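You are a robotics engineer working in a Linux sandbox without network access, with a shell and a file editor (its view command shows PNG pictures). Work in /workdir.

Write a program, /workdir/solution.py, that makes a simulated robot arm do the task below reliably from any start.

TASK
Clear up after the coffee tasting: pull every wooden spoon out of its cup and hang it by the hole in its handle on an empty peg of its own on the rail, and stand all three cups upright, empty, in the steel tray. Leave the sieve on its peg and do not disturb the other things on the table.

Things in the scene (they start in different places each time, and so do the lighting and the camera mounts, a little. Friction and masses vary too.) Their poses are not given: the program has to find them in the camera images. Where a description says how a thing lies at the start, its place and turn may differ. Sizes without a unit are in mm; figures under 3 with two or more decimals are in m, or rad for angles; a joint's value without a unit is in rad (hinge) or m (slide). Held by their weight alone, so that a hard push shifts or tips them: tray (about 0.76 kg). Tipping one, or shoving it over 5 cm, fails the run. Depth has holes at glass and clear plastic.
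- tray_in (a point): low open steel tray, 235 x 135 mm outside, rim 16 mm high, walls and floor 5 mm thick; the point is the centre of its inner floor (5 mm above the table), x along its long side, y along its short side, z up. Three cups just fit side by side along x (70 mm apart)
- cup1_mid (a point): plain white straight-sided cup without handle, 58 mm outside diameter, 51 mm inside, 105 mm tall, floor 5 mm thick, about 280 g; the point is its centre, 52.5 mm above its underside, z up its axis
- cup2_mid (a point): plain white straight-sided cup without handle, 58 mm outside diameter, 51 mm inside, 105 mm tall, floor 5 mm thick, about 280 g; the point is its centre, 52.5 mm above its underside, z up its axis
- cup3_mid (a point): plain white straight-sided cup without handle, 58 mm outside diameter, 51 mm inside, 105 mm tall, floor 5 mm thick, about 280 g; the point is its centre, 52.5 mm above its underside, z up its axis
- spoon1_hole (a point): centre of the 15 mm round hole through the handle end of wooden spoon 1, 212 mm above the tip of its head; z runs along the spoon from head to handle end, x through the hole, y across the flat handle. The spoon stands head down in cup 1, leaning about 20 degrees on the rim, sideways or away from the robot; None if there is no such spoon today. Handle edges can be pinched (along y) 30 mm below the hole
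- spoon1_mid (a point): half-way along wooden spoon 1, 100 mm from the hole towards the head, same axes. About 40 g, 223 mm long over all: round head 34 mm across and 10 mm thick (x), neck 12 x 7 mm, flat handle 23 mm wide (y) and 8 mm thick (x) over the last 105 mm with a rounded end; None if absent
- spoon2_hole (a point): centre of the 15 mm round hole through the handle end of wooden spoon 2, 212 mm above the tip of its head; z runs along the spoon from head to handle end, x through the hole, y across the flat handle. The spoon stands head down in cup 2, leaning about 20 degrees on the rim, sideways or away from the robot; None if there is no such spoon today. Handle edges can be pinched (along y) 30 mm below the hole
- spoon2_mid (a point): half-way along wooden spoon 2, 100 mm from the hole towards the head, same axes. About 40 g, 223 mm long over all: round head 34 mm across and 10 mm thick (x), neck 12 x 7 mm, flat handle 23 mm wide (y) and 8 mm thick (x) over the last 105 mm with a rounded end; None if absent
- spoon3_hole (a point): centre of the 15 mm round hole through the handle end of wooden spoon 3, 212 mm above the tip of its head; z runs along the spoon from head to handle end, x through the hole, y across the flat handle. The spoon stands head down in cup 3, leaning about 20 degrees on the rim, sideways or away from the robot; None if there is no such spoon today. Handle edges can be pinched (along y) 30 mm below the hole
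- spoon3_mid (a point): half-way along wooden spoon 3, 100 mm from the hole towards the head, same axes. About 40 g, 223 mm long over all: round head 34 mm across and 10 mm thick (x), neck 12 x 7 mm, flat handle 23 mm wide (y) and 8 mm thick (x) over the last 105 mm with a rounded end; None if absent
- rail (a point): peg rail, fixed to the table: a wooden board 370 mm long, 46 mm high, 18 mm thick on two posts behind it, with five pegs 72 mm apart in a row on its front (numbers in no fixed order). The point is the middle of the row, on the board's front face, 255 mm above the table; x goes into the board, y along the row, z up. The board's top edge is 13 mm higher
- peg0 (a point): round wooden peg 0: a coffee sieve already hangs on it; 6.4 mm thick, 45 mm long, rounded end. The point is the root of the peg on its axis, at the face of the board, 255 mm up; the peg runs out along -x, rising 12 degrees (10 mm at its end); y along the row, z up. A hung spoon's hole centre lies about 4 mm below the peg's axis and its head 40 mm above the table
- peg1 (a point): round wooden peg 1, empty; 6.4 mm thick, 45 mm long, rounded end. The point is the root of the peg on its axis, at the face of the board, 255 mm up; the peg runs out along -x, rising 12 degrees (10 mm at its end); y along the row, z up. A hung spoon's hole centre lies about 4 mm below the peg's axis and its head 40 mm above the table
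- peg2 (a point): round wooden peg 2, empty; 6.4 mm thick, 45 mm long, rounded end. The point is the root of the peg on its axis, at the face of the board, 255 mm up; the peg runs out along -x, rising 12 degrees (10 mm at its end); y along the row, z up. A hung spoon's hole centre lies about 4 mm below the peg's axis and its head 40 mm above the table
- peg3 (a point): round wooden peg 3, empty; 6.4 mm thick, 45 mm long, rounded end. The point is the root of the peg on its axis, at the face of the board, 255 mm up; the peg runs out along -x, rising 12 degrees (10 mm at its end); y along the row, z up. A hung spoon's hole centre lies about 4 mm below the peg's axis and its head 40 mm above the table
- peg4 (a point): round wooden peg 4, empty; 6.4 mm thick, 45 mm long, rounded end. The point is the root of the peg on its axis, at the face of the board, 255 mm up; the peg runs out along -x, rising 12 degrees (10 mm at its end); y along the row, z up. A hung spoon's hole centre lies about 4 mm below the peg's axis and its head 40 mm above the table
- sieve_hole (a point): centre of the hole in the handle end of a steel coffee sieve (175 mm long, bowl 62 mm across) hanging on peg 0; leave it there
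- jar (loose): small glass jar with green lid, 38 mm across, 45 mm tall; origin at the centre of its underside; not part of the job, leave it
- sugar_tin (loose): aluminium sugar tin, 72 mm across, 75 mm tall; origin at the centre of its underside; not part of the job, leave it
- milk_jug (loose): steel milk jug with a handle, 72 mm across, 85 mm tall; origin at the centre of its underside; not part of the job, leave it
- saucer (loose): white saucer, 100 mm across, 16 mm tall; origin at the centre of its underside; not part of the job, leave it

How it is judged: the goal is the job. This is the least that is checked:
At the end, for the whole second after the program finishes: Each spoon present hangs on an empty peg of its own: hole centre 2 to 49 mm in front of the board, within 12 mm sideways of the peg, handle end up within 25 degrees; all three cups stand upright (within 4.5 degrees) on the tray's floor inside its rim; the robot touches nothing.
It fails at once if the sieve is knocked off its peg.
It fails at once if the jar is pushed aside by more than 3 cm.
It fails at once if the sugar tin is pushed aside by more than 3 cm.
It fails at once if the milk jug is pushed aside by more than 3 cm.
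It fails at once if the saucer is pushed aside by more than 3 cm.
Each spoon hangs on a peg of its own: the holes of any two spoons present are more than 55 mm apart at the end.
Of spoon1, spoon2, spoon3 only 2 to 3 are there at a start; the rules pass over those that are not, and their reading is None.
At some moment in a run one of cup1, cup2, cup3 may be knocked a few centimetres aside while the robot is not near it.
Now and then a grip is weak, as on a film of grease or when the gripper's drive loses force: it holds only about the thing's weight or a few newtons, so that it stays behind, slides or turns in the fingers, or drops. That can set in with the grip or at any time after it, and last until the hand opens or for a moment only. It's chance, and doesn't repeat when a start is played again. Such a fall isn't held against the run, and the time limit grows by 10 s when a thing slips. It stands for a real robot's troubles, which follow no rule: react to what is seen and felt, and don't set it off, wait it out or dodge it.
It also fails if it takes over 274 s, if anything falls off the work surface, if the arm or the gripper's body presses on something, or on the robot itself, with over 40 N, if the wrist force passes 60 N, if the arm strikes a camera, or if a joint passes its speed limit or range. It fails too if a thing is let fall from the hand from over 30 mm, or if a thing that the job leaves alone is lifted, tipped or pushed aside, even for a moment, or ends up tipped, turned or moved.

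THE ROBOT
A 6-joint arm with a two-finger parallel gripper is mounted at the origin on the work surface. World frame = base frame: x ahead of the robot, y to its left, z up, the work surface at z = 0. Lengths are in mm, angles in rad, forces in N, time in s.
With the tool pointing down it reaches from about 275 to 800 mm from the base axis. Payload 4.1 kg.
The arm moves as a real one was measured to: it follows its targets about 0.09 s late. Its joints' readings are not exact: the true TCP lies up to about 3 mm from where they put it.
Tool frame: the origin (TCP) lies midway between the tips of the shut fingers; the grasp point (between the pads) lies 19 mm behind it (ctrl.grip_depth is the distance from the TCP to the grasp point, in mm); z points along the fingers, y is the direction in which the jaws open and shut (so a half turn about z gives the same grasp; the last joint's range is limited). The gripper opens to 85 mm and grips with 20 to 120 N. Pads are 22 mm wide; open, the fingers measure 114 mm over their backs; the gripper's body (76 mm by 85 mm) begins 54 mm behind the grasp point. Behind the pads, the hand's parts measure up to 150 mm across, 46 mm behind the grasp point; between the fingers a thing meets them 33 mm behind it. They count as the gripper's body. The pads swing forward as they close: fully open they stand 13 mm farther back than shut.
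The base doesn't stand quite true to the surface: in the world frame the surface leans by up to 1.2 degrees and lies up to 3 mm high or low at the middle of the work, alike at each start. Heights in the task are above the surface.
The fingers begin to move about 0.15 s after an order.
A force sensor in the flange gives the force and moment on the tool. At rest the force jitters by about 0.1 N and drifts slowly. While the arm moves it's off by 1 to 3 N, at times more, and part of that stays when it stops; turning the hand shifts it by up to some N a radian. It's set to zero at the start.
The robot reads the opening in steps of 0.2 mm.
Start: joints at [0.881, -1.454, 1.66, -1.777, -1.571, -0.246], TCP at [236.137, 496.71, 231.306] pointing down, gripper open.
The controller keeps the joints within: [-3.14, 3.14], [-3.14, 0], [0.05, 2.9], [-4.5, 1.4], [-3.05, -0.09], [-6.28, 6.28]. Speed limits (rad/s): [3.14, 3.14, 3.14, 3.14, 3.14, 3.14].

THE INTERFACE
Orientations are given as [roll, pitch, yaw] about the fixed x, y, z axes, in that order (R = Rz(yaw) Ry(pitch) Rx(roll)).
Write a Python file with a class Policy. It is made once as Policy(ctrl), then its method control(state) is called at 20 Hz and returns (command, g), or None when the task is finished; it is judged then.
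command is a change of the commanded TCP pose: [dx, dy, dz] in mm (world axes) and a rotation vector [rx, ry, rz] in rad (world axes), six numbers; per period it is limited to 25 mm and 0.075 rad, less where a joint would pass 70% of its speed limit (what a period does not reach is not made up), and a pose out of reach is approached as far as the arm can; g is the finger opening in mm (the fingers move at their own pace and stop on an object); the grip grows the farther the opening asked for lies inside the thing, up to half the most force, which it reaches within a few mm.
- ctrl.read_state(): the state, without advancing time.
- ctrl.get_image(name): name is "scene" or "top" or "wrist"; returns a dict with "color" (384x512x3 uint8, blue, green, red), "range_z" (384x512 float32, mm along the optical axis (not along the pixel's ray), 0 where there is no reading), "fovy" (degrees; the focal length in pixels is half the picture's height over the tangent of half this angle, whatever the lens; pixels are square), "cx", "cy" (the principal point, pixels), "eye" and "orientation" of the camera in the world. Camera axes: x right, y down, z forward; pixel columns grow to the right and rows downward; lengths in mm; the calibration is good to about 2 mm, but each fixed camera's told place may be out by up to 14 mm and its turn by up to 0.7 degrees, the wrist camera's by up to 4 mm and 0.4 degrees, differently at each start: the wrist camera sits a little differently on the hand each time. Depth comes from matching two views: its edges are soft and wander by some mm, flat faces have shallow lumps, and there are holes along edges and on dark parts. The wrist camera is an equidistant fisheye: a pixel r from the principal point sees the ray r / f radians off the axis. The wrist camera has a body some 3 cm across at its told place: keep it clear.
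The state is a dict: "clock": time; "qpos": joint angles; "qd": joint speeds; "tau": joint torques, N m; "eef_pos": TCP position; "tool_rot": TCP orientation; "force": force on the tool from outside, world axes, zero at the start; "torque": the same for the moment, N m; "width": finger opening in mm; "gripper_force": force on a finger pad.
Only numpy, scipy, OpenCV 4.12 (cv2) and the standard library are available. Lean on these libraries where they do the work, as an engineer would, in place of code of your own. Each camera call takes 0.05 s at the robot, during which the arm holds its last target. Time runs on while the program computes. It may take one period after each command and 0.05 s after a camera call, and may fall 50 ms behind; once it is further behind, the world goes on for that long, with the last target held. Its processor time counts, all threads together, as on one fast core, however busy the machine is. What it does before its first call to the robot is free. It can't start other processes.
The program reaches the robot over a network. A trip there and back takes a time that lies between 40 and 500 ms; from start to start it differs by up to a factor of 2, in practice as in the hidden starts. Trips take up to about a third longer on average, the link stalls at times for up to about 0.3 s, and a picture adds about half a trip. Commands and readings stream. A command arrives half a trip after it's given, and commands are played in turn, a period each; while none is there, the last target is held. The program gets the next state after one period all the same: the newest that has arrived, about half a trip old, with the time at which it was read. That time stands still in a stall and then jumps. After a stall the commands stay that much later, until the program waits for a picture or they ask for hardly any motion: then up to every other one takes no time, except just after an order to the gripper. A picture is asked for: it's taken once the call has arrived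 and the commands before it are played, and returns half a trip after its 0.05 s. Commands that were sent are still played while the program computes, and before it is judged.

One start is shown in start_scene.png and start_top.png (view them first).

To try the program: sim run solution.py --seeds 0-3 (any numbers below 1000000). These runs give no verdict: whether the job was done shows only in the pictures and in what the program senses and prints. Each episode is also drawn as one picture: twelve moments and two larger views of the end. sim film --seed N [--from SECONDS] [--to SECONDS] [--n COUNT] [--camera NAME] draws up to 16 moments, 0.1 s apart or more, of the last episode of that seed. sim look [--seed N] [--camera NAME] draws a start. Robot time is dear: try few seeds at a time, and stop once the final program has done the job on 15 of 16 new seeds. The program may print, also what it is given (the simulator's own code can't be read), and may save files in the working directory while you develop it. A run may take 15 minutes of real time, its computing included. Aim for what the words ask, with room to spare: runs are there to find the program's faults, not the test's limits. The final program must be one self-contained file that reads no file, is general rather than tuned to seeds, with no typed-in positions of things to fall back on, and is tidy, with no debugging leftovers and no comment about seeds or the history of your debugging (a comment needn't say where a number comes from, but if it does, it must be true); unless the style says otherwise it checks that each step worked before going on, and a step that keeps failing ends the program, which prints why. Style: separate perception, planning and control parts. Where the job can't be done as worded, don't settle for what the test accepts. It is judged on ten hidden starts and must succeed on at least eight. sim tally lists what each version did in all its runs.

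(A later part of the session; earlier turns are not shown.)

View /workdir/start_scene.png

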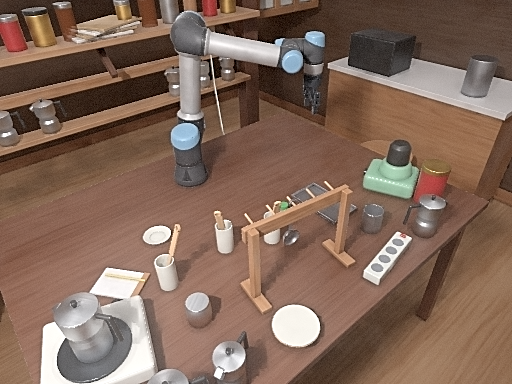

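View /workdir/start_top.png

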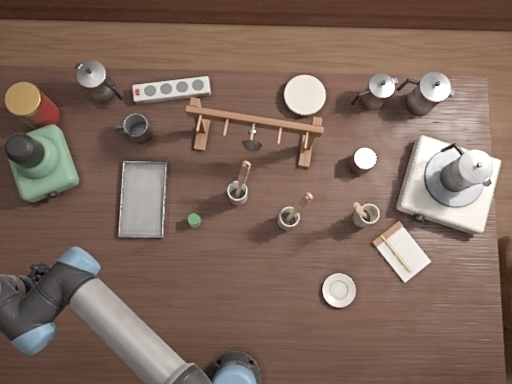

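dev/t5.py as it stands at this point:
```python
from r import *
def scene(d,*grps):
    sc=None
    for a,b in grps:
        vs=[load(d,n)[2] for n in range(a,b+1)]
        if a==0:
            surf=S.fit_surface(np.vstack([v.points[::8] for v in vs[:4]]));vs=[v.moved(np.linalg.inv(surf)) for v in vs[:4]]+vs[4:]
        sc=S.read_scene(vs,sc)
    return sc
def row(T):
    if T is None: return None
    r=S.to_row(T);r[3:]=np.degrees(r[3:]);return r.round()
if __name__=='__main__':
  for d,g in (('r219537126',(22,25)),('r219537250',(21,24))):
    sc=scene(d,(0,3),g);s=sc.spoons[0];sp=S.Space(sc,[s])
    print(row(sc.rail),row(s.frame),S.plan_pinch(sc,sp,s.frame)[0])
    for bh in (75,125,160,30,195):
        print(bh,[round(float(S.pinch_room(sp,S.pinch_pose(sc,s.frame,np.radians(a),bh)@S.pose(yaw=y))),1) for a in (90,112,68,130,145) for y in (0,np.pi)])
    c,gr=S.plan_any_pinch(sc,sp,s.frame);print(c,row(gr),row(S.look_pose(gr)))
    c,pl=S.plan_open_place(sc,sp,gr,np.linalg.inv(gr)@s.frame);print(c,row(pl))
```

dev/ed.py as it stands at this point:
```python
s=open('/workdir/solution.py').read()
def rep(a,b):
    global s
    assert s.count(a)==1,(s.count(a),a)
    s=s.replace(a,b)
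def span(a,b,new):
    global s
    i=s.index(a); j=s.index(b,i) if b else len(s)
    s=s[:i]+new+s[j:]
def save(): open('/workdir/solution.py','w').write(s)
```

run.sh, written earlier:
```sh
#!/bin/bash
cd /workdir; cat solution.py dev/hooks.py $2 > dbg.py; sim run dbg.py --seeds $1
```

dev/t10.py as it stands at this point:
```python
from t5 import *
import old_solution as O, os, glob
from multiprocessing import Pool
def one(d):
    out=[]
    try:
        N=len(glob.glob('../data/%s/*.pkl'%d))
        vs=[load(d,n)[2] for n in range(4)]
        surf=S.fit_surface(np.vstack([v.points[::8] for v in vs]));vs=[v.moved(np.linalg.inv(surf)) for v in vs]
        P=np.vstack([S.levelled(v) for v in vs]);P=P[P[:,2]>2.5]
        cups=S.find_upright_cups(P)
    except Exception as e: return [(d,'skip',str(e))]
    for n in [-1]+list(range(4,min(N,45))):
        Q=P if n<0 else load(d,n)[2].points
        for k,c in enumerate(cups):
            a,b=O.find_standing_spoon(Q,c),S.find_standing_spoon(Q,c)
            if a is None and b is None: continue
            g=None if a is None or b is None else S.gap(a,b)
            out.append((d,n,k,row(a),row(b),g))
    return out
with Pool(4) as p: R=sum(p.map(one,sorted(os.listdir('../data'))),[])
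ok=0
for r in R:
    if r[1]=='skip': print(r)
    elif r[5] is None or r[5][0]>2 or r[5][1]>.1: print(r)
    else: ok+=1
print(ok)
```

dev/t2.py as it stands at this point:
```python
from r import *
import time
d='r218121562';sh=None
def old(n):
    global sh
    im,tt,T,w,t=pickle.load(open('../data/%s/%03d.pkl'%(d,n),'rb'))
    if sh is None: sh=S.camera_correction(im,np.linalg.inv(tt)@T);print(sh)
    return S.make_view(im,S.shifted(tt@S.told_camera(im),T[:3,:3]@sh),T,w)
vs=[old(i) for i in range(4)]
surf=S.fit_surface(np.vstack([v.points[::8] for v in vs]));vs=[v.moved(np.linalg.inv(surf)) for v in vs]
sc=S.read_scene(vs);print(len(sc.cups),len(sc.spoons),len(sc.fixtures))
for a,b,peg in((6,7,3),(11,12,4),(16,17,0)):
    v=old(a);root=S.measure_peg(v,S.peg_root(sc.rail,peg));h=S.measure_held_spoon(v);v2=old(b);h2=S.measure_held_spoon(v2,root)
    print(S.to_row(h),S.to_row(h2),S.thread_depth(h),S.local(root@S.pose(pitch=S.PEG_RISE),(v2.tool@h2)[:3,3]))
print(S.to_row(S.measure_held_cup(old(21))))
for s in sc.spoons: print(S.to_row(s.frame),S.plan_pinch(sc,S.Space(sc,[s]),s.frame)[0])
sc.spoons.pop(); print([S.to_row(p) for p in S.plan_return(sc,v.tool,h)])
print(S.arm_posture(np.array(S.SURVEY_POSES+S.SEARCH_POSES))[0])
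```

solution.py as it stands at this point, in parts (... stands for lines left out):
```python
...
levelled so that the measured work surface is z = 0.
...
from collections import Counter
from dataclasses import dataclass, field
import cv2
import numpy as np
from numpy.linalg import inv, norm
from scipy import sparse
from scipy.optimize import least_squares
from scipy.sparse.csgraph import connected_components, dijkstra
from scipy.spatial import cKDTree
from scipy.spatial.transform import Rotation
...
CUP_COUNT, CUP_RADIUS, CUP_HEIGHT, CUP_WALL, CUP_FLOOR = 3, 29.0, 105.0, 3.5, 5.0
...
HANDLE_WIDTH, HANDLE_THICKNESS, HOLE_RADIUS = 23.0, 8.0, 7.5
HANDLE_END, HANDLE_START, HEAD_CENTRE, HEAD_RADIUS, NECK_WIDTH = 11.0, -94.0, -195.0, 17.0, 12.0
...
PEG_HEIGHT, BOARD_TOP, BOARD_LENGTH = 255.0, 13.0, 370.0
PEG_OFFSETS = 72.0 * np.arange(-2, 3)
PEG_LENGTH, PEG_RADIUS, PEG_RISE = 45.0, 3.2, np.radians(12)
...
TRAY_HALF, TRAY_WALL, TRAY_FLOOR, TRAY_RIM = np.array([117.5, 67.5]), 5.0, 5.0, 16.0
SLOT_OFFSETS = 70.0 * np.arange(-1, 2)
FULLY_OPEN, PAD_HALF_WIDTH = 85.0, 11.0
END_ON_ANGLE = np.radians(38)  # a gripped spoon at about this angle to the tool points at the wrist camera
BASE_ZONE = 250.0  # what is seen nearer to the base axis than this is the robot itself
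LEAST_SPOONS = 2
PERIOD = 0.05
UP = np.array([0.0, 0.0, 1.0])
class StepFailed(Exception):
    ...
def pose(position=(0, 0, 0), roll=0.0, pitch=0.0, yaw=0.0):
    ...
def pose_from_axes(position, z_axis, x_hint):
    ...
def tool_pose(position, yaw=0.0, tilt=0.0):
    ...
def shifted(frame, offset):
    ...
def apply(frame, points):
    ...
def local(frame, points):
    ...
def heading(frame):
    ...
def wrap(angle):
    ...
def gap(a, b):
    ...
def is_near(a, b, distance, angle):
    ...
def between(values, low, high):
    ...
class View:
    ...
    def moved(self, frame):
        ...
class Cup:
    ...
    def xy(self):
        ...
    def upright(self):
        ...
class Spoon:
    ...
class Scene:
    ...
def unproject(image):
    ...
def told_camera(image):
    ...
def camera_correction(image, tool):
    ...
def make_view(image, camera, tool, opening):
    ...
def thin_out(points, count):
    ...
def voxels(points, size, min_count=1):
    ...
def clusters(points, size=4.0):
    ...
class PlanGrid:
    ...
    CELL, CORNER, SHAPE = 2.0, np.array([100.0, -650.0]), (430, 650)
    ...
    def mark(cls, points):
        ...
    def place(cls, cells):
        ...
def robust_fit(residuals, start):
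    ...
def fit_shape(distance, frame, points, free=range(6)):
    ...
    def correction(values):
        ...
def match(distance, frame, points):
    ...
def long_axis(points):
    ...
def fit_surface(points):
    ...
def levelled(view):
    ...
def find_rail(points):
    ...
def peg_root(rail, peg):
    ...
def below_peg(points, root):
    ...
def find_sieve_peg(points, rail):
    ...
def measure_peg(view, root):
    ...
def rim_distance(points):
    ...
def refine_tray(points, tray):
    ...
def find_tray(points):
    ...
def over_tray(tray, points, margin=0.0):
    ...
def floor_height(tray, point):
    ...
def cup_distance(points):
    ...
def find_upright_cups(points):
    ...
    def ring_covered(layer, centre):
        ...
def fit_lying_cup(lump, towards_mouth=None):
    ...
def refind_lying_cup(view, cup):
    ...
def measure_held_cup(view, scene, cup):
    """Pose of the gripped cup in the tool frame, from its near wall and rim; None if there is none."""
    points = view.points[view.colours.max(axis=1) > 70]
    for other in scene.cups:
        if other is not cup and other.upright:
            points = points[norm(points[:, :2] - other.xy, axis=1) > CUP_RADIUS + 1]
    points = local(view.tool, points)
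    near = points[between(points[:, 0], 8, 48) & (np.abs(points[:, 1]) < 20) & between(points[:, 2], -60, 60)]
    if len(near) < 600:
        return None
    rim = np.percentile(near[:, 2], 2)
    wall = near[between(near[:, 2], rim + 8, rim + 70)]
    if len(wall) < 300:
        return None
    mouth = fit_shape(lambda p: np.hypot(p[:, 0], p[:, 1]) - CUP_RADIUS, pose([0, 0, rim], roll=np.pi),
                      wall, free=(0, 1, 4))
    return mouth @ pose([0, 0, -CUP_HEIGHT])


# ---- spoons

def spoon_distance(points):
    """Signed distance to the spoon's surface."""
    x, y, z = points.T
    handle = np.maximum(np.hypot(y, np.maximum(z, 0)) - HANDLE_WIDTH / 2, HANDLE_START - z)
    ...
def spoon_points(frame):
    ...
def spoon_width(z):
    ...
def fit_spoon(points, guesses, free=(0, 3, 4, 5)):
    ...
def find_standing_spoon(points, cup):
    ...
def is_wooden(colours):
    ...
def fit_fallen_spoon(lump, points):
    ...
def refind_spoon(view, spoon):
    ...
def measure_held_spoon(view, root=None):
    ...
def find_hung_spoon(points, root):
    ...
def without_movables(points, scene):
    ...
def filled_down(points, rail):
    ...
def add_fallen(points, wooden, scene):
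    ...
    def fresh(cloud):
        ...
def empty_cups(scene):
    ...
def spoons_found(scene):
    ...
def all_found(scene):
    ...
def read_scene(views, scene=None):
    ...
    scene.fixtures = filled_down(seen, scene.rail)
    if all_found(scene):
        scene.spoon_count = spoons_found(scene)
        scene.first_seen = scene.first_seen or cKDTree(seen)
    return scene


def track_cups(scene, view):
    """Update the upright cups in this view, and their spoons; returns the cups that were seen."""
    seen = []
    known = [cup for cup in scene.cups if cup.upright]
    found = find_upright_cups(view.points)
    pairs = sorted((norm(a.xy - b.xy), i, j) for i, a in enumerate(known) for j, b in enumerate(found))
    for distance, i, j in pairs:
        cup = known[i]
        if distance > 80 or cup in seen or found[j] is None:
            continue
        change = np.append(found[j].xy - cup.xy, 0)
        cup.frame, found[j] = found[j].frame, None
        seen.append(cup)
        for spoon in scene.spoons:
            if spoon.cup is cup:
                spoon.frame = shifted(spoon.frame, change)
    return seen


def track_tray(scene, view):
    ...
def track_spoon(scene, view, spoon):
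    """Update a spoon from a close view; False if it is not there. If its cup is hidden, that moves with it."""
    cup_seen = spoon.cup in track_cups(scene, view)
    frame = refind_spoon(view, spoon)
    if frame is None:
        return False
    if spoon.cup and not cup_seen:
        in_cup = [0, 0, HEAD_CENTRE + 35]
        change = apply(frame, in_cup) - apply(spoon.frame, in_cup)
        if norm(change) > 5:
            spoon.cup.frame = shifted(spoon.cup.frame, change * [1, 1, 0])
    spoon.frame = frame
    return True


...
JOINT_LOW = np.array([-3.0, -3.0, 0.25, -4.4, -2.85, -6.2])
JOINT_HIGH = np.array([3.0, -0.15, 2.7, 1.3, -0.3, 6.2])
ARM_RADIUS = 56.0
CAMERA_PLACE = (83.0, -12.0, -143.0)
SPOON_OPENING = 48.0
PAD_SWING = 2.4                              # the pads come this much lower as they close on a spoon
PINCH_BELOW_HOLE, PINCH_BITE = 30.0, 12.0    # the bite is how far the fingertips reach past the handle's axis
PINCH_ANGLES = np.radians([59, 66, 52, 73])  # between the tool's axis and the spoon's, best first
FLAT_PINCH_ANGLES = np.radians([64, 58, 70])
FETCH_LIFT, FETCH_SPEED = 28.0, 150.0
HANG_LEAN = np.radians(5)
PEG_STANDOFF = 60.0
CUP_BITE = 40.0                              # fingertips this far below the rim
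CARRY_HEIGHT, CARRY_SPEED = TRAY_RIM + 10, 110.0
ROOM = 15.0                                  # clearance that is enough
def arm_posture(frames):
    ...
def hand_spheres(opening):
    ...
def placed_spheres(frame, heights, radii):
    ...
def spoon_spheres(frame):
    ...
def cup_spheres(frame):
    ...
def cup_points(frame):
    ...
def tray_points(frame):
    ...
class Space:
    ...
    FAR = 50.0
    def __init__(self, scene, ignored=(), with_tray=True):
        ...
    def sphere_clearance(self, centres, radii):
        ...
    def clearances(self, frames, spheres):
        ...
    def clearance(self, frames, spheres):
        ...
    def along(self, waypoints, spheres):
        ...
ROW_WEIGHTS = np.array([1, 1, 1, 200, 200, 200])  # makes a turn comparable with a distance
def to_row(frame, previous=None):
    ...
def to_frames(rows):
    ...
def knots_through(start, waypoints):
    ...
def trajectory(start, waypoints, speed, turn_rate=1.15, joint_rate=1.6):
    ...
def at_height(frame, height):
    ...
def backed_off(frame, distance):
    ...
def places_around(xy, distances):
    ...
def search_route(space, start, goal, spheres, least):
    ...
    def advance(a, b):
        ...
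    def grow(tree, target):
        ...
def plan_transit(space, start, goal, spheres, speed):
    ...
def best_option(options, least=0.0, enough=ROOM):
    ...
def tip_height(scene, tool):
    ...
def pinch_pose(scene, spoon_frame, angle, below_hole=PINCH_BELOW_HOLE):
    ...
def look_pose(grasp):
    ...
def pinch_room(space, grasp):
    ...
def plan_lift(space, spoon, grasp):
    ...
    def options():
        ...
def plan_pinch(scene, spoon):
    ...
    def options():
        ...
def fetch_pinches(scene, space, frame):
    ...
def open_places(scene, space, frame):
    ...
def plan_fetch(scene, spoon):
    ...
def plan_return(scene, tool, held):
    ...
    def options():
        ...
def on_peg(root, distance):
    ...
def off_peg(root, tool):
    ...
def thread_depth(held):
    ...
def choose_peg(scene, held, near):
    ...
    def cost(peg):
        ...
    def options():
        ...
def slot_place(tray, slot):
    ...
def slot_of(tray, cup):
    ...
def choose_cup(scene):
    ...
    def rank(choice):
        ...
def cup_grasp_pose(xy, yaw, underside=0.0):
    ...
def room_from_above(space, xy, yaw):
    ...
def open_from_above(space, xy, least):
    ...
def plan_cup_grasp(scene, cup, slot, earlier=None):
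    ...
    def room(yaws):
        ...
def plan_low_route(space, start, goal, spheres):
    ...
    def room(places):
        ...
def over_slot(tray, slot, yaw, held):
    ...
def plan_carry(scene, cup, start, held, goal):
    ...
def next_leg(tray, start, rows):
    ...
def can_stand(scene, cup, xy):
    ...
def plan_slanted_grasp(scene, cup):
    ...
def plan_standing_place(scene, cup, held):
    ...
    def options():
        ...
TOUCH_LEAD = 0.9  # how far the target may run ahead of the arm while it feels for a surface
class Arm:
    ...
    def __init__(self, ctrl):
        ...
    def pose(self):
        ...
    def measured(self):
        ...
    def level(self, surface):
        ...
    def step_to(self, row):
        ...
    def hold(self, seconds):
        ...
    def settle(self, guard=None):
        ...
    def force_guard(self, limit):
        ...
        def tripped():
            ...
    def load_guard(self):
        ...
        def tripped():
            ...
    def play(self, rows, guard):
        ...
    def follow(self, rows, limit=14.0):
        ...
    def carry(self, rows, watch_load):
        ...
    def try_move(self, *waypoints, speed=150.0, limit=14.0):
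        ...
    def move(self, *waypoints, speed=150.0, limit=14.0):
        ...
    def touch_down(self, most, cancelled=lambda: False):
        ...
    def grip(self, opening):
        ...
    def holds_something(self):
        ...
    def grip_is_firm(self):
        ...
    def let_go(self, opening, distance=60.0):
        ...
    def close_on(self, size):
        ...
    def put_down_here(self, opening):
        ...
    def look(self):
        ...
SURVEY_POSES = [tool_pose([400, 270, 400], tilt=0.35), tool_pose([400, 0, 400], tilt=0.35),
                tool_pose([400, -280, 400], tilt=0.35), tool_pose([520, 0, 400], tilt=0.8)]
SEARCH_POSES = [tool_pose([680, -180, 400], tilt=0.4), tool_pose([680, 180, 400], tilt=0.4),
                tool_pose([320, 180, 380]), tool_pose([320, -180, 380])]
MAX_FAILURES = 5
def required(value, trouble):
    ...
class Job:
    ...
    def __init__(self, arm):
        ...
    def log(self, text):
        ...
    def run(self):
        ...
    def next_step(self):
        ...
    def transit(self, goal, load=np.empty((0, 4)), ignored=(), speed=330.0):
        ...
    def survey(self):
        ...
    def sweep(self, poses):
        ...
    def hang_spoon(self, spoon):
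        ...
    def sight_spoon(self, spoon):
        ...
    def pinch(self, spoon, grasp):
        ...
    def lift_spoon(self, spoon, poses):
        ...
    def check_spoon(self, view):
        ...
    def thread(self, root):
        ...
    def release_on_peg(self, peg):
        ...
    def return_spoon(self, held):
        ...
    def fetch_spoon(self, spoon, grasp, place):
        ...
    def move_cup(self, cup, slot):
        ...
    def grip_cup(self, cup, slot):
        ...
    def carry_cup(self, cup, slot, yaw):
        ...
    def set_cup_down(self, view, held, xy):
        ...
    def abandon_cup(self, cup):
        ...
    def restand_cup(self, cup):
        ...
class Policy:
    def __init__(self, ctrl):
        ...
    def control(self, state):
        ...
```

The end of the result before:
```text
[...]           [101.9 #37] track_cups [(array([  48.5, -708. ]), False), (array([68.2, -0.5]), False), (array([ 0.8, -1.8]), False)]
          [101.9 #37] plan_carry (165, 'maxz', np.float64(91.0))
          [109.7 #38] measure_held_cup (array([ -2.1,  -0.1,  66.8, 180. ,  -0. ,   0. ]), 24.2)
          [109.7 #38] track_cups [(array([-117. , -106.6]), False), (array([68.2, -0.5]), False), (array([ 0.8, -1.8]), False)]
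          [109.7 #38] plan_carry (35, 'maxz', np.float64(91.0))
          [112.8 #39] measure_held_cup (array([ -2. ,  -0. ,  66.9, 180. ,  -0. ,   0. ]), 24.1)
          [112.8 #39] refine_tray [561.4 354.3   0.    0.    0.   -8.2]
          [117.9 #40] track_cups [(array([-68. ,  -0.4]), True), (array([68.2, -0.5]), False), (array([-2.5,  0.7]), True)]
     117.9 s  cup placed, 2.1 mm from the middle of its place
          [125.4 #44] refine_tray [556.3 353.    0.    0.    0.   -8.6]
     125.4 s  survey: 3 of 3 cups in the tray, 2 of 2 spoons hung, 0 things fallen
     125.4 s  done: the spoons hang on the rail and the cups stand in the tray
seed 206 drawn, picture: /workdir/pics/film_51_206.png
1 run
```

```bash
cd /workdir && cat > dev/inj5.py <<'EOF'
_trace('track_cups', lambda r, sc, v: [(local(sc.tray, c.frame[:3, 3])[:2], c in r) for c in sc.cups if abs(local(sc.tray, c.frame[:3, 3])[1]) < 80])
_sd = Job.set_cup_down; _k = [0]
def _set(self, view, held, xy):
    _k[0] += 1
    if _k[0] in (2, 4):
        xy = xy + 10.5 * self.scene.tray[:2, 0] + (_k[0] == 4) * 12 * self.scene.tray[:2, 1]
    yield from _sd(self, view, held, xy)
Job.set_cup_down = _set
_so = slot_of
def slot_of(tray, cup):
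    s = _so(tray, cup)
    return None if s is not None and s < 2 and local(tray, cup.frame[:3, 3])[0] - SLOT_OFFSETS[s] > 5.5 else s
EOF
bash dev/run.sh 202 dev/inj5.py | grep -v "held_spoon\|measure_peg"
```

```text
seed 202: ran (138.79 s, 2.55 s of it while the program computed)
  peaks (forces smoothed over 0.04 s; joint_speed as a share of its limit): {'wrist_N': 10.67, 'joint_speed': 0.51}
  printed:
    rec /workdir/data/r225309564_2d
          [2.8 #-1] camera_correction [ 2.4 -0.6  0. ]
       7.9 s  survey: 0 of 3 cups in the tray, 0 of 2 spoons hung, 0 things fallen
          [10.5 #4] track_cups []
      21.0 s  spoon hung, 24 mm in front of the board
          [23.7 #9] track_cups []
      35.0 s  spoon hung, 23 mm in front of the board
          [36.7 #14] track_cups []
          [37.7 #15] track_cups []
          [40.1 #16] measure_held_cup (array([ -0.8,  -0. ,  66. , 180. ,   0.5,   0. ]), -1.0)
          [41.2 #17] measure_held_cup (array([ -1.5,  -0.4,  66.7, 180. ,   0.3,   0. ]), 24.3)
          [41.2 #17] track_cups []
          [41.2 #17] plan_carry (88, 'maxz', np.float64(91.0))
          [44.3 #18] measure_held_cup (array([ -1.7,  -0.2,  66.8, 180. ,   0.2,   0. ]), 24.2)
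          [44.3 #18] track_cups []
          [44.3 #18] plan_carry (43, 'maxz', np.float64(91.0))
          [48.5 #19] measure_held_cup (array([ -1.6,  -0.1,  67.1, 180. ,   0.2,   0. ]), 23.9)
          [52.8 #20] track_cups [(array([71.4,  0. ]), True)]
      52.8 s  cup placed, 1.4 mm from the middle of its place
          [56.4 #21] track_cups [(array([71.4,  0. ]), False)]
          [58.8 #22] measure_held_cup (array([ -1.3,   0. ,  66.8, 180. ,   0.3,   0. ]), -1.8)
          [59.9 #23] measure_held_cup (array([ -1.4,  -0.3,  67.4, 180. ,   0.3,   0. ]), 23.6)
          [59.9 #23] track_cups [(array([71.4,  0. ]), False)]
          [59.9 #23] plan_carry (121, 'maxz', np.float64(91.0))
          [65.2 #24] measure_held_cup (array([ -1.7,  -0.2,  67.6, 180. ,   0.2,   0. ]), 23.4)
          [65.2 #24] track_cups [(array([71.4,  0. ]), False)]
          [65.2 #24] plan_carry (37, 'maxz', np.float64(91.0))
          [68.6 #25] measure_held_cup (array([ -1.5,  -0.1,  67.6, 180. ,   0.4,   0. ]), 23.4)
          [73.0 #26] track_cups [(array([11.7, -0. ]), True), (array([72.3,  1. ]), True)]
      73.0 s  move cup failed: the cup does not stand in its place in the tray
      80.5 s  survey: 1 of 3 cups in the tray, 2 of 2 spoons hung, 0 things fallen
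          [82.7 #31] track_cups [(array([12.6,  1.3]), True), (array([73.4,  2.9]), True)]
          [85.0 #32] measure_held_cup (array([ -0.2,  -0.2,  64.6, 180. ,   0.9,   0. ]), 5.4)
          [85.9 #33] measure_held_cup (array([ -1.3,  -0.1,  65.4, 180. ,   0.5,   0. ]), 25.6)
          [85.9 #33] track_cups [(array([11.3,  1.4]), False), (array([73.7,  2.8]), True)]
          [85.9 #33] plan_carry (12, 'maxz', np.float64(91.0))
          [86.8 #34] measure_held_cup (array([ -1.8,  -0.1,  65.5, 180. ,   0.2,   0. ]), 25.5)
          [91.5 #35] track_cups [(array([1.4, 0. ]), True), (array([72.4,  1.1]), True)]
      91.5 s  cup placed, 1.4 mm from the middle of its place
          [94.9 #36] track_cups [(array([1.4, 0. ]), False), (array([72.4,  1.1]), False)]
          [97.3 #37] measure_held_cup (array([ -1.1,   0.1,  66.9, 180. ,   0.4,   0. ]), -1.9)
          [98.3 #38] measure_held_cup (array([ -1.2,  -0.2,  67.6, 180. ,   0.4,   0. ]), 23.4)
          [98.3 #38] track_cups [(array([1.4, 0. ]), False), (array([72.4,  1.1]), False)]
          [98.3 #38] plan_carry (127, 'maxz', np.float64(91.0))
          [104.1 #39] measure_held_cup (array([ -1.5,  -0.2,  67.6, 180. ,   0.3,   0. ]), 23.4)
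          [104.1 #39] track_cups [(array([-0.9, -1.4]), True), (array([72.4,  1.1]), False)]
          [104.1 #39] plan_carry (33, 'maxz', np.float64(91.0))
          [107.0 #40] measure_held_cup (array([ -1.4,  -0.2,  67.6, 180. ,   0.4,   0. ]), 23.4)
          [111.5 #41] track_cups [(array([-58.1,  11.5]), True), (array([-1.9,  0.9]), True), (array([67.6,  0.9]), True)]
     111.5 s  move cup failed: the cup does not stand in its place in the tray
     118.7 s  survey: 2 of 3 cups in the tray, 2 of 2 spoons hung, 0 things fallen
          [120.8 #46] track_cups [(array([68.6, -0.7]), False), (array([-53.5,  13.8]), True), (array([3.1, 3. ]), True)]
          [123.3 #47] measure_held_cup (array([ -0.3,   0.1,  64.6, 180. ,   0.9,   0. ]), 5.4)
          [124.3 #48] measure_held_cup (array([ -1.4,  -0.1,  66. , 180. ,   0.7,   0. ]), 25.0)
          [124.3 #48] track_cups [(array([68.6, -0.7]), False), (array([-54.9,  13.9]), False), (array([3.2, 3.5]), True)]
          [124.3 #48] plan_carry (13, 'maxz', np.float64(91.0))
          [125.4 #49] measure_held_cup (array([ -1.6,  -0.1,  66. , 180. ,   0.7,   0. ]), 25.0)
          [129.7 #50] track_cups [(array([68.6, -0.7]), False), (array([-68.9,  -0.2]), True), (array([-1. ,  0.8]), True)]
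     129.7 s  cup placed, 1.1 mm from the middle of its place
     137.1 s  survey: 3 of 3 cups in the tray, 2 of 2 spoons hung, 0 things fallen
     137.1 s  done: the spoons hang on the rail and the cups stand in the tray
seed 202 drawn, picture: /workdir/pics/film_52_202.png
1 run
```

```bash
cd /workdir/dev && python3 - <<'EOF'
from t5 import *
import old_solution as O
for a,b in ((32,33),(47,48)):
    A,B=(O.measure_held_cup(load('r225309564_2d',n)[2]) for n in (a,b))
    print(row(A),row(B),S.gap(A,B))
EOF
cd .. && sim film --seed 205 --from 67.5 --to 73.5 --n 12 --camera wrist
```

```text
[  9.   8.  65. 180.   1.   0.] [ 22.   4.  62. 180.  16.   0.] (np.float64(14.285147396915272), 0.2612858362021021)
[  4.   5.  65. 180.   1.   0.] [  7.   6.  66. 180.   4.   0.] (np.float64(2.982418445317845), 0.05073268005428704)
picture: /workdir/pics/part_6_205.png
```

View /workdir/pics/part_6_205.png

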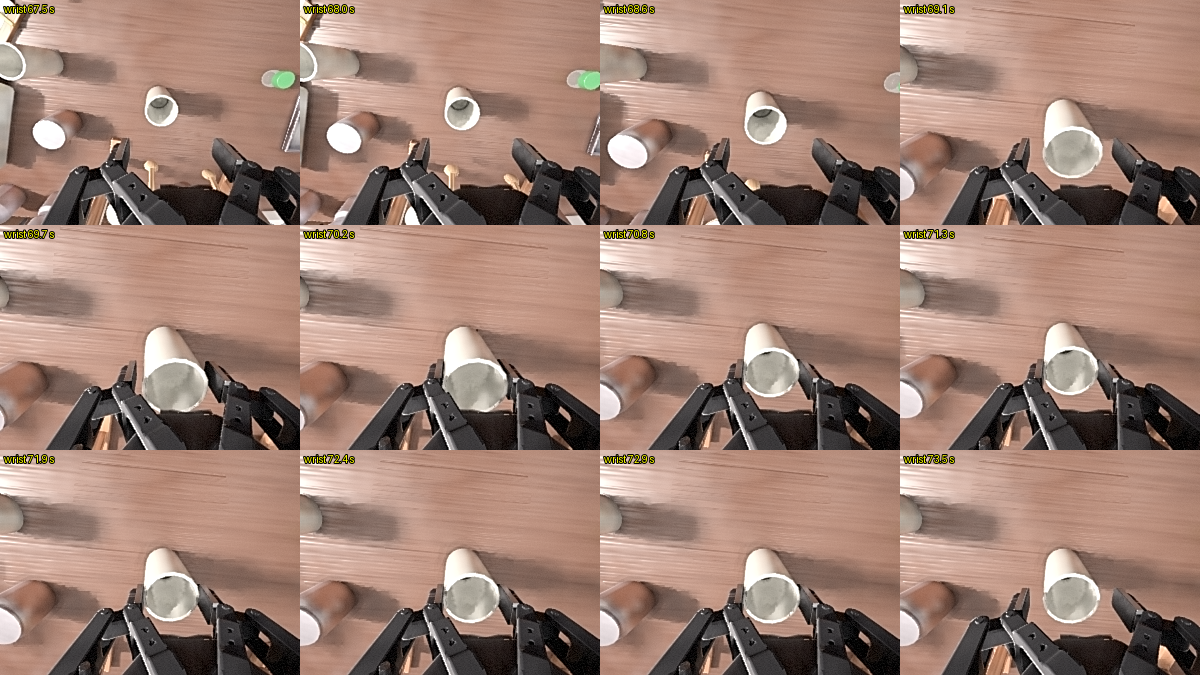

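```bash
cd /workdir/dev && cat > t13.py <<'EOF'
from t5 import *
import glob,os
from multiprocessing import Pool
def one(d):
    out=[]
    try: sc=scene(d,(0,3))
    except Exception as e: return out
    N=len(glob.glob('../data/%s/*.pkl'%d))
    for n in range(10,N):
        im,tt,T,w,t=pickle.load(open('../data/%s/%03d.pkl'%(d,n),'rb'))
        if not(55<w<61 and abs(T[2,3]-91)<2 and T[2,2]<-.99): continue
        p=S.local(sc.tray,T[:3,3])
        if S.over_tray(sc.tray,T[:3,3],20) or not S.over_tray(sc.tray,T[:3,3],70): continue
        v=S.make_view(im,tt,T,w);r=[]
        for s in range(3):
            m=np.linalg.norm(v.points[:,:2]-S.slot_place(sc.tray,s),axis=1)<24
            r.append((int((m&(v.points[:,2]<12)).sum()),int((m&S.between(v.points[:,2],25,120)).sum())))
        out.append((d,n,p[:2].round(),round(np.degrees(S.heading(T))),r))
    return out
with Pool(4) as p:
    for r in sum(p.map(one,sorted(os.listdir('../data'))[-22:]),[]): print(r)
EOF
python3 t13.py
```

```text
('r219537397', 29, array([ -85., -107.]), 7, [(3265, 0), (3725, 0), (416, 0)])
('r219537397', 34, array([ -89., -105.]), 8, [(3336, 0), (3764, 0), (0, 0)])
('r219537397', 40, array([-100., -105.]), 7, [(3438, 0), (3, 1), (0, 0)])
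('r220091536', 31, array([  12., -108.]), -169, [(2908, 0), (2592, 0), (1199, 0)])
('r220091536', 36, array([-154.,  -47.]), 11, [(4234, 0), (213, 0), (0, 0)])
('r220091536', 41, array([-153.,  -42.]), 11, [(4257, 0), (0, 0), (0, 0)])
('r220091741', 44, array([ -83., -104.]), -9, [(3206, 0), (3683, 0), (706, 0)])
('r220091741', 49, array([ -85., -106.]), -9, [(3221, 0), (3683, 0), (0, 0)])
('r220091741', 54, array([ -88., -106.]), -9, [(3240, 0), (0, 3), (0, 0)])
('r220847099', 27, array([-150., -105.]), -177, [(415, 0), (137, 0), (0, 0)])
('r220847099', 32, array([-148., -112.]), -177, [(612, 0), (100, 0), (0, 0)])
('r220847099', 44, array([-158.,  -28.]), 3, [(4310, 0), (0, 0), (0, 0)])
('r220847105', 30, array([ -88., -107.]), -9, [(3241, 0), (3665, 0), (339, 0)])
('r220847105', 35, array([ -87., -106.]), -9, [(3245, 0), (3684, 0), (0, 0)])
('r220847105', 40, array([ -86., -102.]), -9, [(3267, 0), (12, 0), (0, 0)])
('r220847141', 30, array([ -14., -107.]), -7, [(2363, 0), (3198, 0), (3624, 0)])
('r220847141', 35, array([  13., -105.]), 174, [(2984, 0), (2654, 0), (106, 1015)])
('r220847141', 40, array([ -80., -106.]), -6, [(3177, 0), (32, 2324), (90, 110)])
('r221313882', 29, array([-149., -104.]), 3, [(3666, 0), (1149, 0), (0, 0)])
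('r221313882', 34, array([-155., -111.]), -177, [(344, 0), (60, 0), (0, 0)])
('r221313882', 39, array([-147., -109.]), 3, [(3590, 0), (0, 0), (0, 0)])
('r221313893', 38, array([-154.,  -84.]), 9, [(3963, 0), (548, 0), (0, 0)])
('r221313893', 43, array([ -76., -106.]), -170, [(2441, 0), (485, 0), (2, 4)])
('r221313893', 48, array([-154.,  -88.]), 9, [(3911, 0), (0, 0), (0, 0)])
('r221313972', 18, array([ -71., -106.]), 1, [(3063, 0), (3647, 0), (1647, 0)])
('r221313972', 23, array([  18., -103.]), -178, [(2999, 0), (2674, 0), (0, 0)])
('r221313972', 28, array([ -90., -100.]), 2, [(3348, 0), (30, 404), (0, 0)])
('r221314136', 28, array([  40., -107.]), 172, [(2908, 0), (2783, 0), (2243, 0)])
('r221314136', 33, array([  24., -107.]), -8, [(1217, 0), (2729, 0), (0, 0)])
('r221314136', 38, array([-107., -105.]), -8, [(3444, 0), (0, 42), (0, 0)])
('r221975838', 19, array([  44., -106.]), 7, [(348, 0), (2479, 0), (3292, 0)])
('r221975838', 25, array([  17., -106.]), 7, [(1652, 0), (2817, 0), (0, 3282)])
('r221975838', 31, array([-119., -105.]), 7, [(3487, 0), (0, 18), (0, 0)])
('r221975840', 25, array([  66., -104.]), -6, [(0, 0), (2286, 0), (3127, 0)])
('r221975840', 31, array([  -8., -105.]), -6, [(2327, 0), (3172, 0), (0, 343)])
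('r221975840', 37, array([ -77., -103.]), -6, [(3172, 0), (11, 19), (2, 0)])
('r221975842', 28, array([ -25., -108.]), -3, [(2463, 0), (3245, 0), (3582, 0)])
('r222256222_20', 27, array([  19., -107.]), -3, [(1292, 0), (2786, 0), (3448, 0)])
('r222256222_20', 34, array([  -8., -104.]), -3, [(2303, 0), (3127, 0), (277, 7106)])
('r222256222_20', 40, array([ -24., -108.]), -3, [(2243, 0), (0, 4028), (63, 6194)])
('r222256224_f9', 27, array([-143., -106.]), 10, [(3641, 0), (1626, 0), (0, 0)])
('r222256224_f9', 37, array([  44., -104.]), 10, [(222, 0), (2523, 0), (3334, 0)])
('r222256224_f9', 43, array([  24., -106.]), 10, [(1269, 0), (2730, 0), (0, 2986)])
('r223362536_93', 19, array([155.,  -9.]), 176, [(0, 0), (205, 0), (4096, 0)])
('r223362536_93', 25, array([ -44., -104.]), 177, [(2695, 0), (1765, 0), (0, 1)])
('r223362536_93', 43, array([ -81., -105.]), -3, [(3164, 0), (28, 2074), (0, 0)])
('r225012901_75', 17, array([-120., -107.]), -9, [(3518, 0), (3356, 0), (0, 0)])
('r225012901_75', 32, array([  87., -105.]), 172, [(747, 0), (0, 1), (2694, 0)])
('r225012901_75', 38, array([-113., -108.]), -8, [(3489, 0), (0, 57), (0, 0)])
('r225309564_2d', 18, array([ -81., -106.]), 11, [(3113, 0), (3624, 0), (997, 0)])
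('r225309564_2d', 24, array([ -69., -105.]), 12, [(2995, 0), (3605, 0), (0, 28)])
('r225309564_2d', 39, array([-108., -104.]), 12, [(3419, 0), (0, 25), (0, 0)])
```

```bash
cd /workdir/dev && cat > e_e.py <<'EOF'
from ed import *
rep('''    return mouth @ pose([0, 0, -CUP_HEIGHT])

''','''    return mouth @ pose([0, 0, -CUP_HEIGHT])


def is_occupied(view, xy, cup):
    """Whether something other than the gripped cup is seen standing at `xy`."""
    tall = view.points[between(view.points[:, 2], TRAY_RIM + 9, CUP_HEIGHT + 15), :2]
    return np.sum((norm(tall - xy, axis=1) < CUP_RADIUS - 6) & (norm(tall - cup.xy, axis=1) > CUP_RADIUS + 8)) > 100

''')
rep('''            track_cups(scene, view)
            secure =''','''            track_cups(scene, view)
            if is_occupied(view, slot_place(scene.tray, slot), cup) and can_stand(scene, cup, cup.xy):
                raise StepFailed("another cup has got into this one's place")
            secure =''')
save()
EOF
python3 e_e.py && cd .. && cat > dev/inj6.py <<'EOF'
_trace('track_cups', lambda r, sc, v: [(local(sc.tray, c.frame[:3, 3])[:2], c in r) for c in sc.cups if abs(local(sc.tray, c.frame[:3, 3])[1]) < 130])
_trace('is_occupied', lambda r, *a: r)
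_sd = Job.set_cup_down; _k = [0, 0]
def _set(self, view, held, xy):
    _k[0] += 1
    if _k[0] == 1:
        xy = xy - 48 * self.scene.tray[:2, 0] - 15 * self.scene.tray[:2, 1]; _k[1] = 1
    yield from _sd(self, view, held, xy)
Job.set_cup_down = _set
_tc = track_cups
def track_cups(scene, view):
    if _k[1]:
        _k[1] = 0
        return scene.cups
    return _tc(scene, view)
EOF
awk 'length>120' solution.py; bash dev/run.sh 200 dev/inj6.py | grep -v "held_spoon\|measure_peg\|held_cup"
```

```text
seed 200: ran (125.08 s, 2.04 s of it while the program computed)
  peaks (forces smoothed over 0.04 s; joint_speed as a share of its limit): {'wrist_N': 9.43, 'joint_speed': 0.53}
  printed:
    rec /workdir/data/r225786519_d2
          [2.7 #-1] camera_correction [-1.2 -1.3  0. ]
       7.6 s  survey: 0 of 3 cups in the tray, 0 of 2 spoons hung, 0 things fallen
          [9.9 #4] track_cups []
      20.3 s  spoon hung, 24 mm in front of the board
          [22.9 #9] track_cups []
      34.6 s  spoon hung, 26 mm in front of the board
          [36.3 #14] track_cups []
          [39.8 #16] track_cups []
          [39.8 #16] is_occupied False
          [39.8 #16] plan_carry (93, 'maxz', np.float64(91.0))
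          [43.8 #17] track_cups [(array([  39.8, -104.4]), False)]
          [43.8 #17] is_occupied False
          [43.8 #17] plan_carry (31, 'maxz', np.float64(91.0))
      52.0 s  cup placed, 0.0 mm from the middle of its place
          [54.2 #20] track_cups [(array([70.,  0.]), False)]
          [57.8 #22] track_cups [(array([70.,  0.]), False)]
          [57.8 #22] is_occupied False
          [57.8 #22] plan_carry (120, 'maxz', np.float64(91.0))
          [62.4 #23] track_cups [(array([70.,  0.]), False), (array([-159.8,  -98.1]), False)]
          [62.4 #23] is_occupied False
          [62.4 #23] plan_carry (45, 'maxz', np.float64(91.0))
          [70.7 #25] track_cups [(array([ 54.8, -20.1]), True), (array([0.4, 1.1]), True)]
      70.7 s  cup placed, 1.1 mm from the middle of its place
          [71.6 #26] track_cups [(array([ 55.5, -22.1]), True), (array([0. , 0.1]), True)]
          [74.7 #28] track_cups [(array([ 53.7, -21.8]), False), (array([0. , 0.1]), False)]
          [74.7 #28] is_occupied False
          [74.7 #28] plan_carry (14, 'maxz', np.float64(91.0))
          [80.0 #30] track_cups [(array([71.2,  0.2]), True), (array([-1.4,  1. ]), True)]
      80.0 s  cup placed, 1.2 mm from the middle of its place
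          [82.7 #31] track_cups [(array([71.2,  0.2]), False), (array([-1.4,  1. ]), False)]
          [86.0 #33] track_cups [(array([71.2,  0.2]), False), (array([-1.4,  1. ]), False)]
          [86.0 #33] is_occupied False
      88.9 s  move cup failed: the cup is slipping in the fingers
      97.0 s  survey: 2 of 3 cups in the tray, 2 of 2 spoons hung, 0 things fallen
          [99.1 #39] track_cups [(array([-2.6, -0.7]), False), (array([69.3, -0.5]), False)]
          [102.7 #41] track_cups [(array([-2.6, -0.7]), False), (array([69.3, -0.5]), False)]
          [102.7 #41] is_occupied False
          [102.7 #41] plan_carry (137, 'maxz', np.float64(91.0))
          [108.8 #42] track_cups [(array([-157.7,  -98.5]), False), (array([-2.6, -0.7]), False), (array([69.3, -0.5]), False)]
          [108.8 #42] is_occupied False
          [108.8 #42] plan_carry (38, 'maxz', np.float64(91.0))
          [116.3 #44] track_cups [(array([-68.4,  -0. ]), True), (array([-2.8,  1.3]), True), (array([69.3, -0.5]), False)]
     116.3 s  cup placed, 1.6 mm from the middle of its place
     123.3 s  survey: 3 of 3 cups in the tray, 2 of 2 spoons hung, 0 things fallen
     123.3 s  done: the spoons hang on the rail and the cups stand in the tray
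seed 200 drawn, picture: /workdir/pics/film_53_200.png
1 run
```

```bash
cd /workdir && bash dev/run.sh 202 dev/inj6.py | grep -v "held_spoon\|measure_peg\|held_cup\|plan_carry"; sim tally | tail -3
```

```text
seed 202: ran (132.96 s, 2.3 s of it while the program computed)
  peaks (forces smoothed over 0.04 s; joint_speed as a share of its limit): {'wrist_N': 8.57, 'joint_speed': 0.51}
  printed:
    rec /workdir/data/r226015590_26
          [2.8 #-1] camera_correction [ 2.4 -0.6  0. ]
       7.9 s  survey: 0 of 3 cups in the tray, 0 of 2 spoons hung, 0 things fallen
          [10.3 #4] track_cups []
      20.7 s  spoon hung, 25 mm in front of the board
          [23.4 #9] track_cups []
      34.8 s  spoon hung, 24 mm in front of the board
          [36.6 #14] track_cups []
          [37.6 #15] track_cups []
          [41.0 #17] track_cups []
          [41.0 #17] is_occupied False
          [44.1 #18] track_cups [(array([ -83.5, -107.4]), False)]
          [44.1 #18] is_occupied False
      53.7 s  cup placed, 0.0 mm from the middle of its place
          [56.8 #21] track_cups [(array([70., -0.]), False)]
          [60.5 #23] track_cups [(array([70., -0.]), False)]
          [60.5 #23] is_occupied False
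      63.4 s  move cup failed: the cup is slipping in the fingers
      71.5 s  survey: 0 of 3 cups in the tray, 2 of 2 spoons hung, 0 things fallen
          [73.8 #29] track_cups [(array([ 26.2, -14.3]), True)]
          [77.1 #31] track_cups [(array([ 24.9, -14.1]), False)]
          [77.1 #31] is_occupied False
          [82.9 #33] track_cups [(array([1.1, 0.1]), True)]
      82.9 s  cup placed, 1.1 mm from the middle of its place
          [85.4 #34] track_cups [(array([1.1, 0.1]), False)]
          [89.0 #36] track_cups [(array([1.1, 0.1]), False)]
          [89.0 #36] is_occupied False
          [94.4 #37] track_cups [(array([-1. , -1.7]), True), (array([ -70.4, -108. ]), False)]
          [94.4 #37] is_occupied False
          [103.1 #39] track_cups [(array([-0.4, -0.1]), True), (array([71.5, -0.4]), True)]
     103.1 s  cup placed, 1.5 mm from the middle of its place
          [106.9 #40] track_cups [(array([-0.4, -0.1]), False), (array([71.5, -0.4]), False)]
          [110.3 #42] track_cups [(array([-0.4, -0.1]), False), (array([71.5, -0.4]), False)]
          [110.3 #42] is_occupied False
          [116.3 #43] track_cups [(array([-3.1, -0.9]), True), (array([71.5, -0.4]), False), (array([-110.7, -104.9]), False)]
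          [116.3 #43] is_occupied False
          [124.0 #45] track_cups [(array([-3.2,  0.9]), True), (array([71.5, -0.4]), False), (array([-69.1,  -0.1]), True)]
     124.0 s  cup placed, 0.9 mm from the middle of its place
     131.2 s  survey: 3 of 3 cups in the tray, 2 of 2 spoons hung, 0 things fallen
     131.2 s  done: the spoons hang on the rail and the cups stand in the tray
seed 202 drawn, picture: /workdir/pics/film_54_202.png
1 run
version 18, dbg.py: 1 runs, on seeds 202; peak wrist force 11 N, highest fall 0 mm, largest shift of a thing to be left alone 0 mm
version 19, dbg.py: 2 runs, on seeds 200,202; peak wrist force 9 N, highest fall 0 mm, largest shift of a thing to be left alone 0 mm
The program as it stands hasn't run.
```

```bash
cd /workdir/dev && cat > t14.py <<'EOF'
from t5 import *
for d,ns in (('r225786519_d2',(32,33)),('r226015590_26',(22,23))):
    sc=scene(d,(0,3));sc.cups=[]
    for n in ns:
        v=load(d,n)[2];h=S.measure_held_cup(v,sc,None);print(d,n,row(h),'underside',(v.tool@h)[2,3].round(1))
for d,n in (('r226015590_26',37),('r226015590_26',43),('r225309564_2d',39),('r223362536_93',43),('r221975840',37),('r221314136',38),('r220847105',40),('r221313893',48)):
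    sc=scene(d,(0,3));v=load(d,n)[2];c=S.Cup(S.pose([*v.tool[:2,3],0]))
    print(d,n,[bool(S.is_occupied(v,S.apply(sc.tray,[x,y,0])[:2],c)) for x,y in((-20,0),(-35,10),(-20,-20),(0,20),(-10,0))],'free near slot:',S.is_occupied(v,S.slot_place(sc.tray,0),c))
EOF
python3 t14.py
```

```text
r225786519_d2 32 [ -1.  -0.  64. 180.   0.   0.] underside 1.4
r225786519_d2 33 [ -2.  -0.  90. 180.   0.   0.] underside 1.3
r226015590_26 22 [ -2.  -0.  67. 180.   0.   0.] underside -1.7
r226015590_26 23 [ -2.  -0.  93. 180.   0.   0.] underside -1.6
r226015590_26 37 [True, True, True, True, True] free near slot: False
r226015590_26 43 [True, True, True, True, True] free near slot: False
r225309564_2d 39 [True, True, True, True, True] free near slot: False
r223362536_93 43 [True, True, True, True, True] free near slot: False
r221975840 37 [True, True, True, True, True] free near slot: False
r221314136 38 [True, True, True, True, True] free near slot: False
r220847105 40 [True, True, True, True, True] free near slot: False
r221313893 48 [True, True, True, False, True] free near slot: False
```

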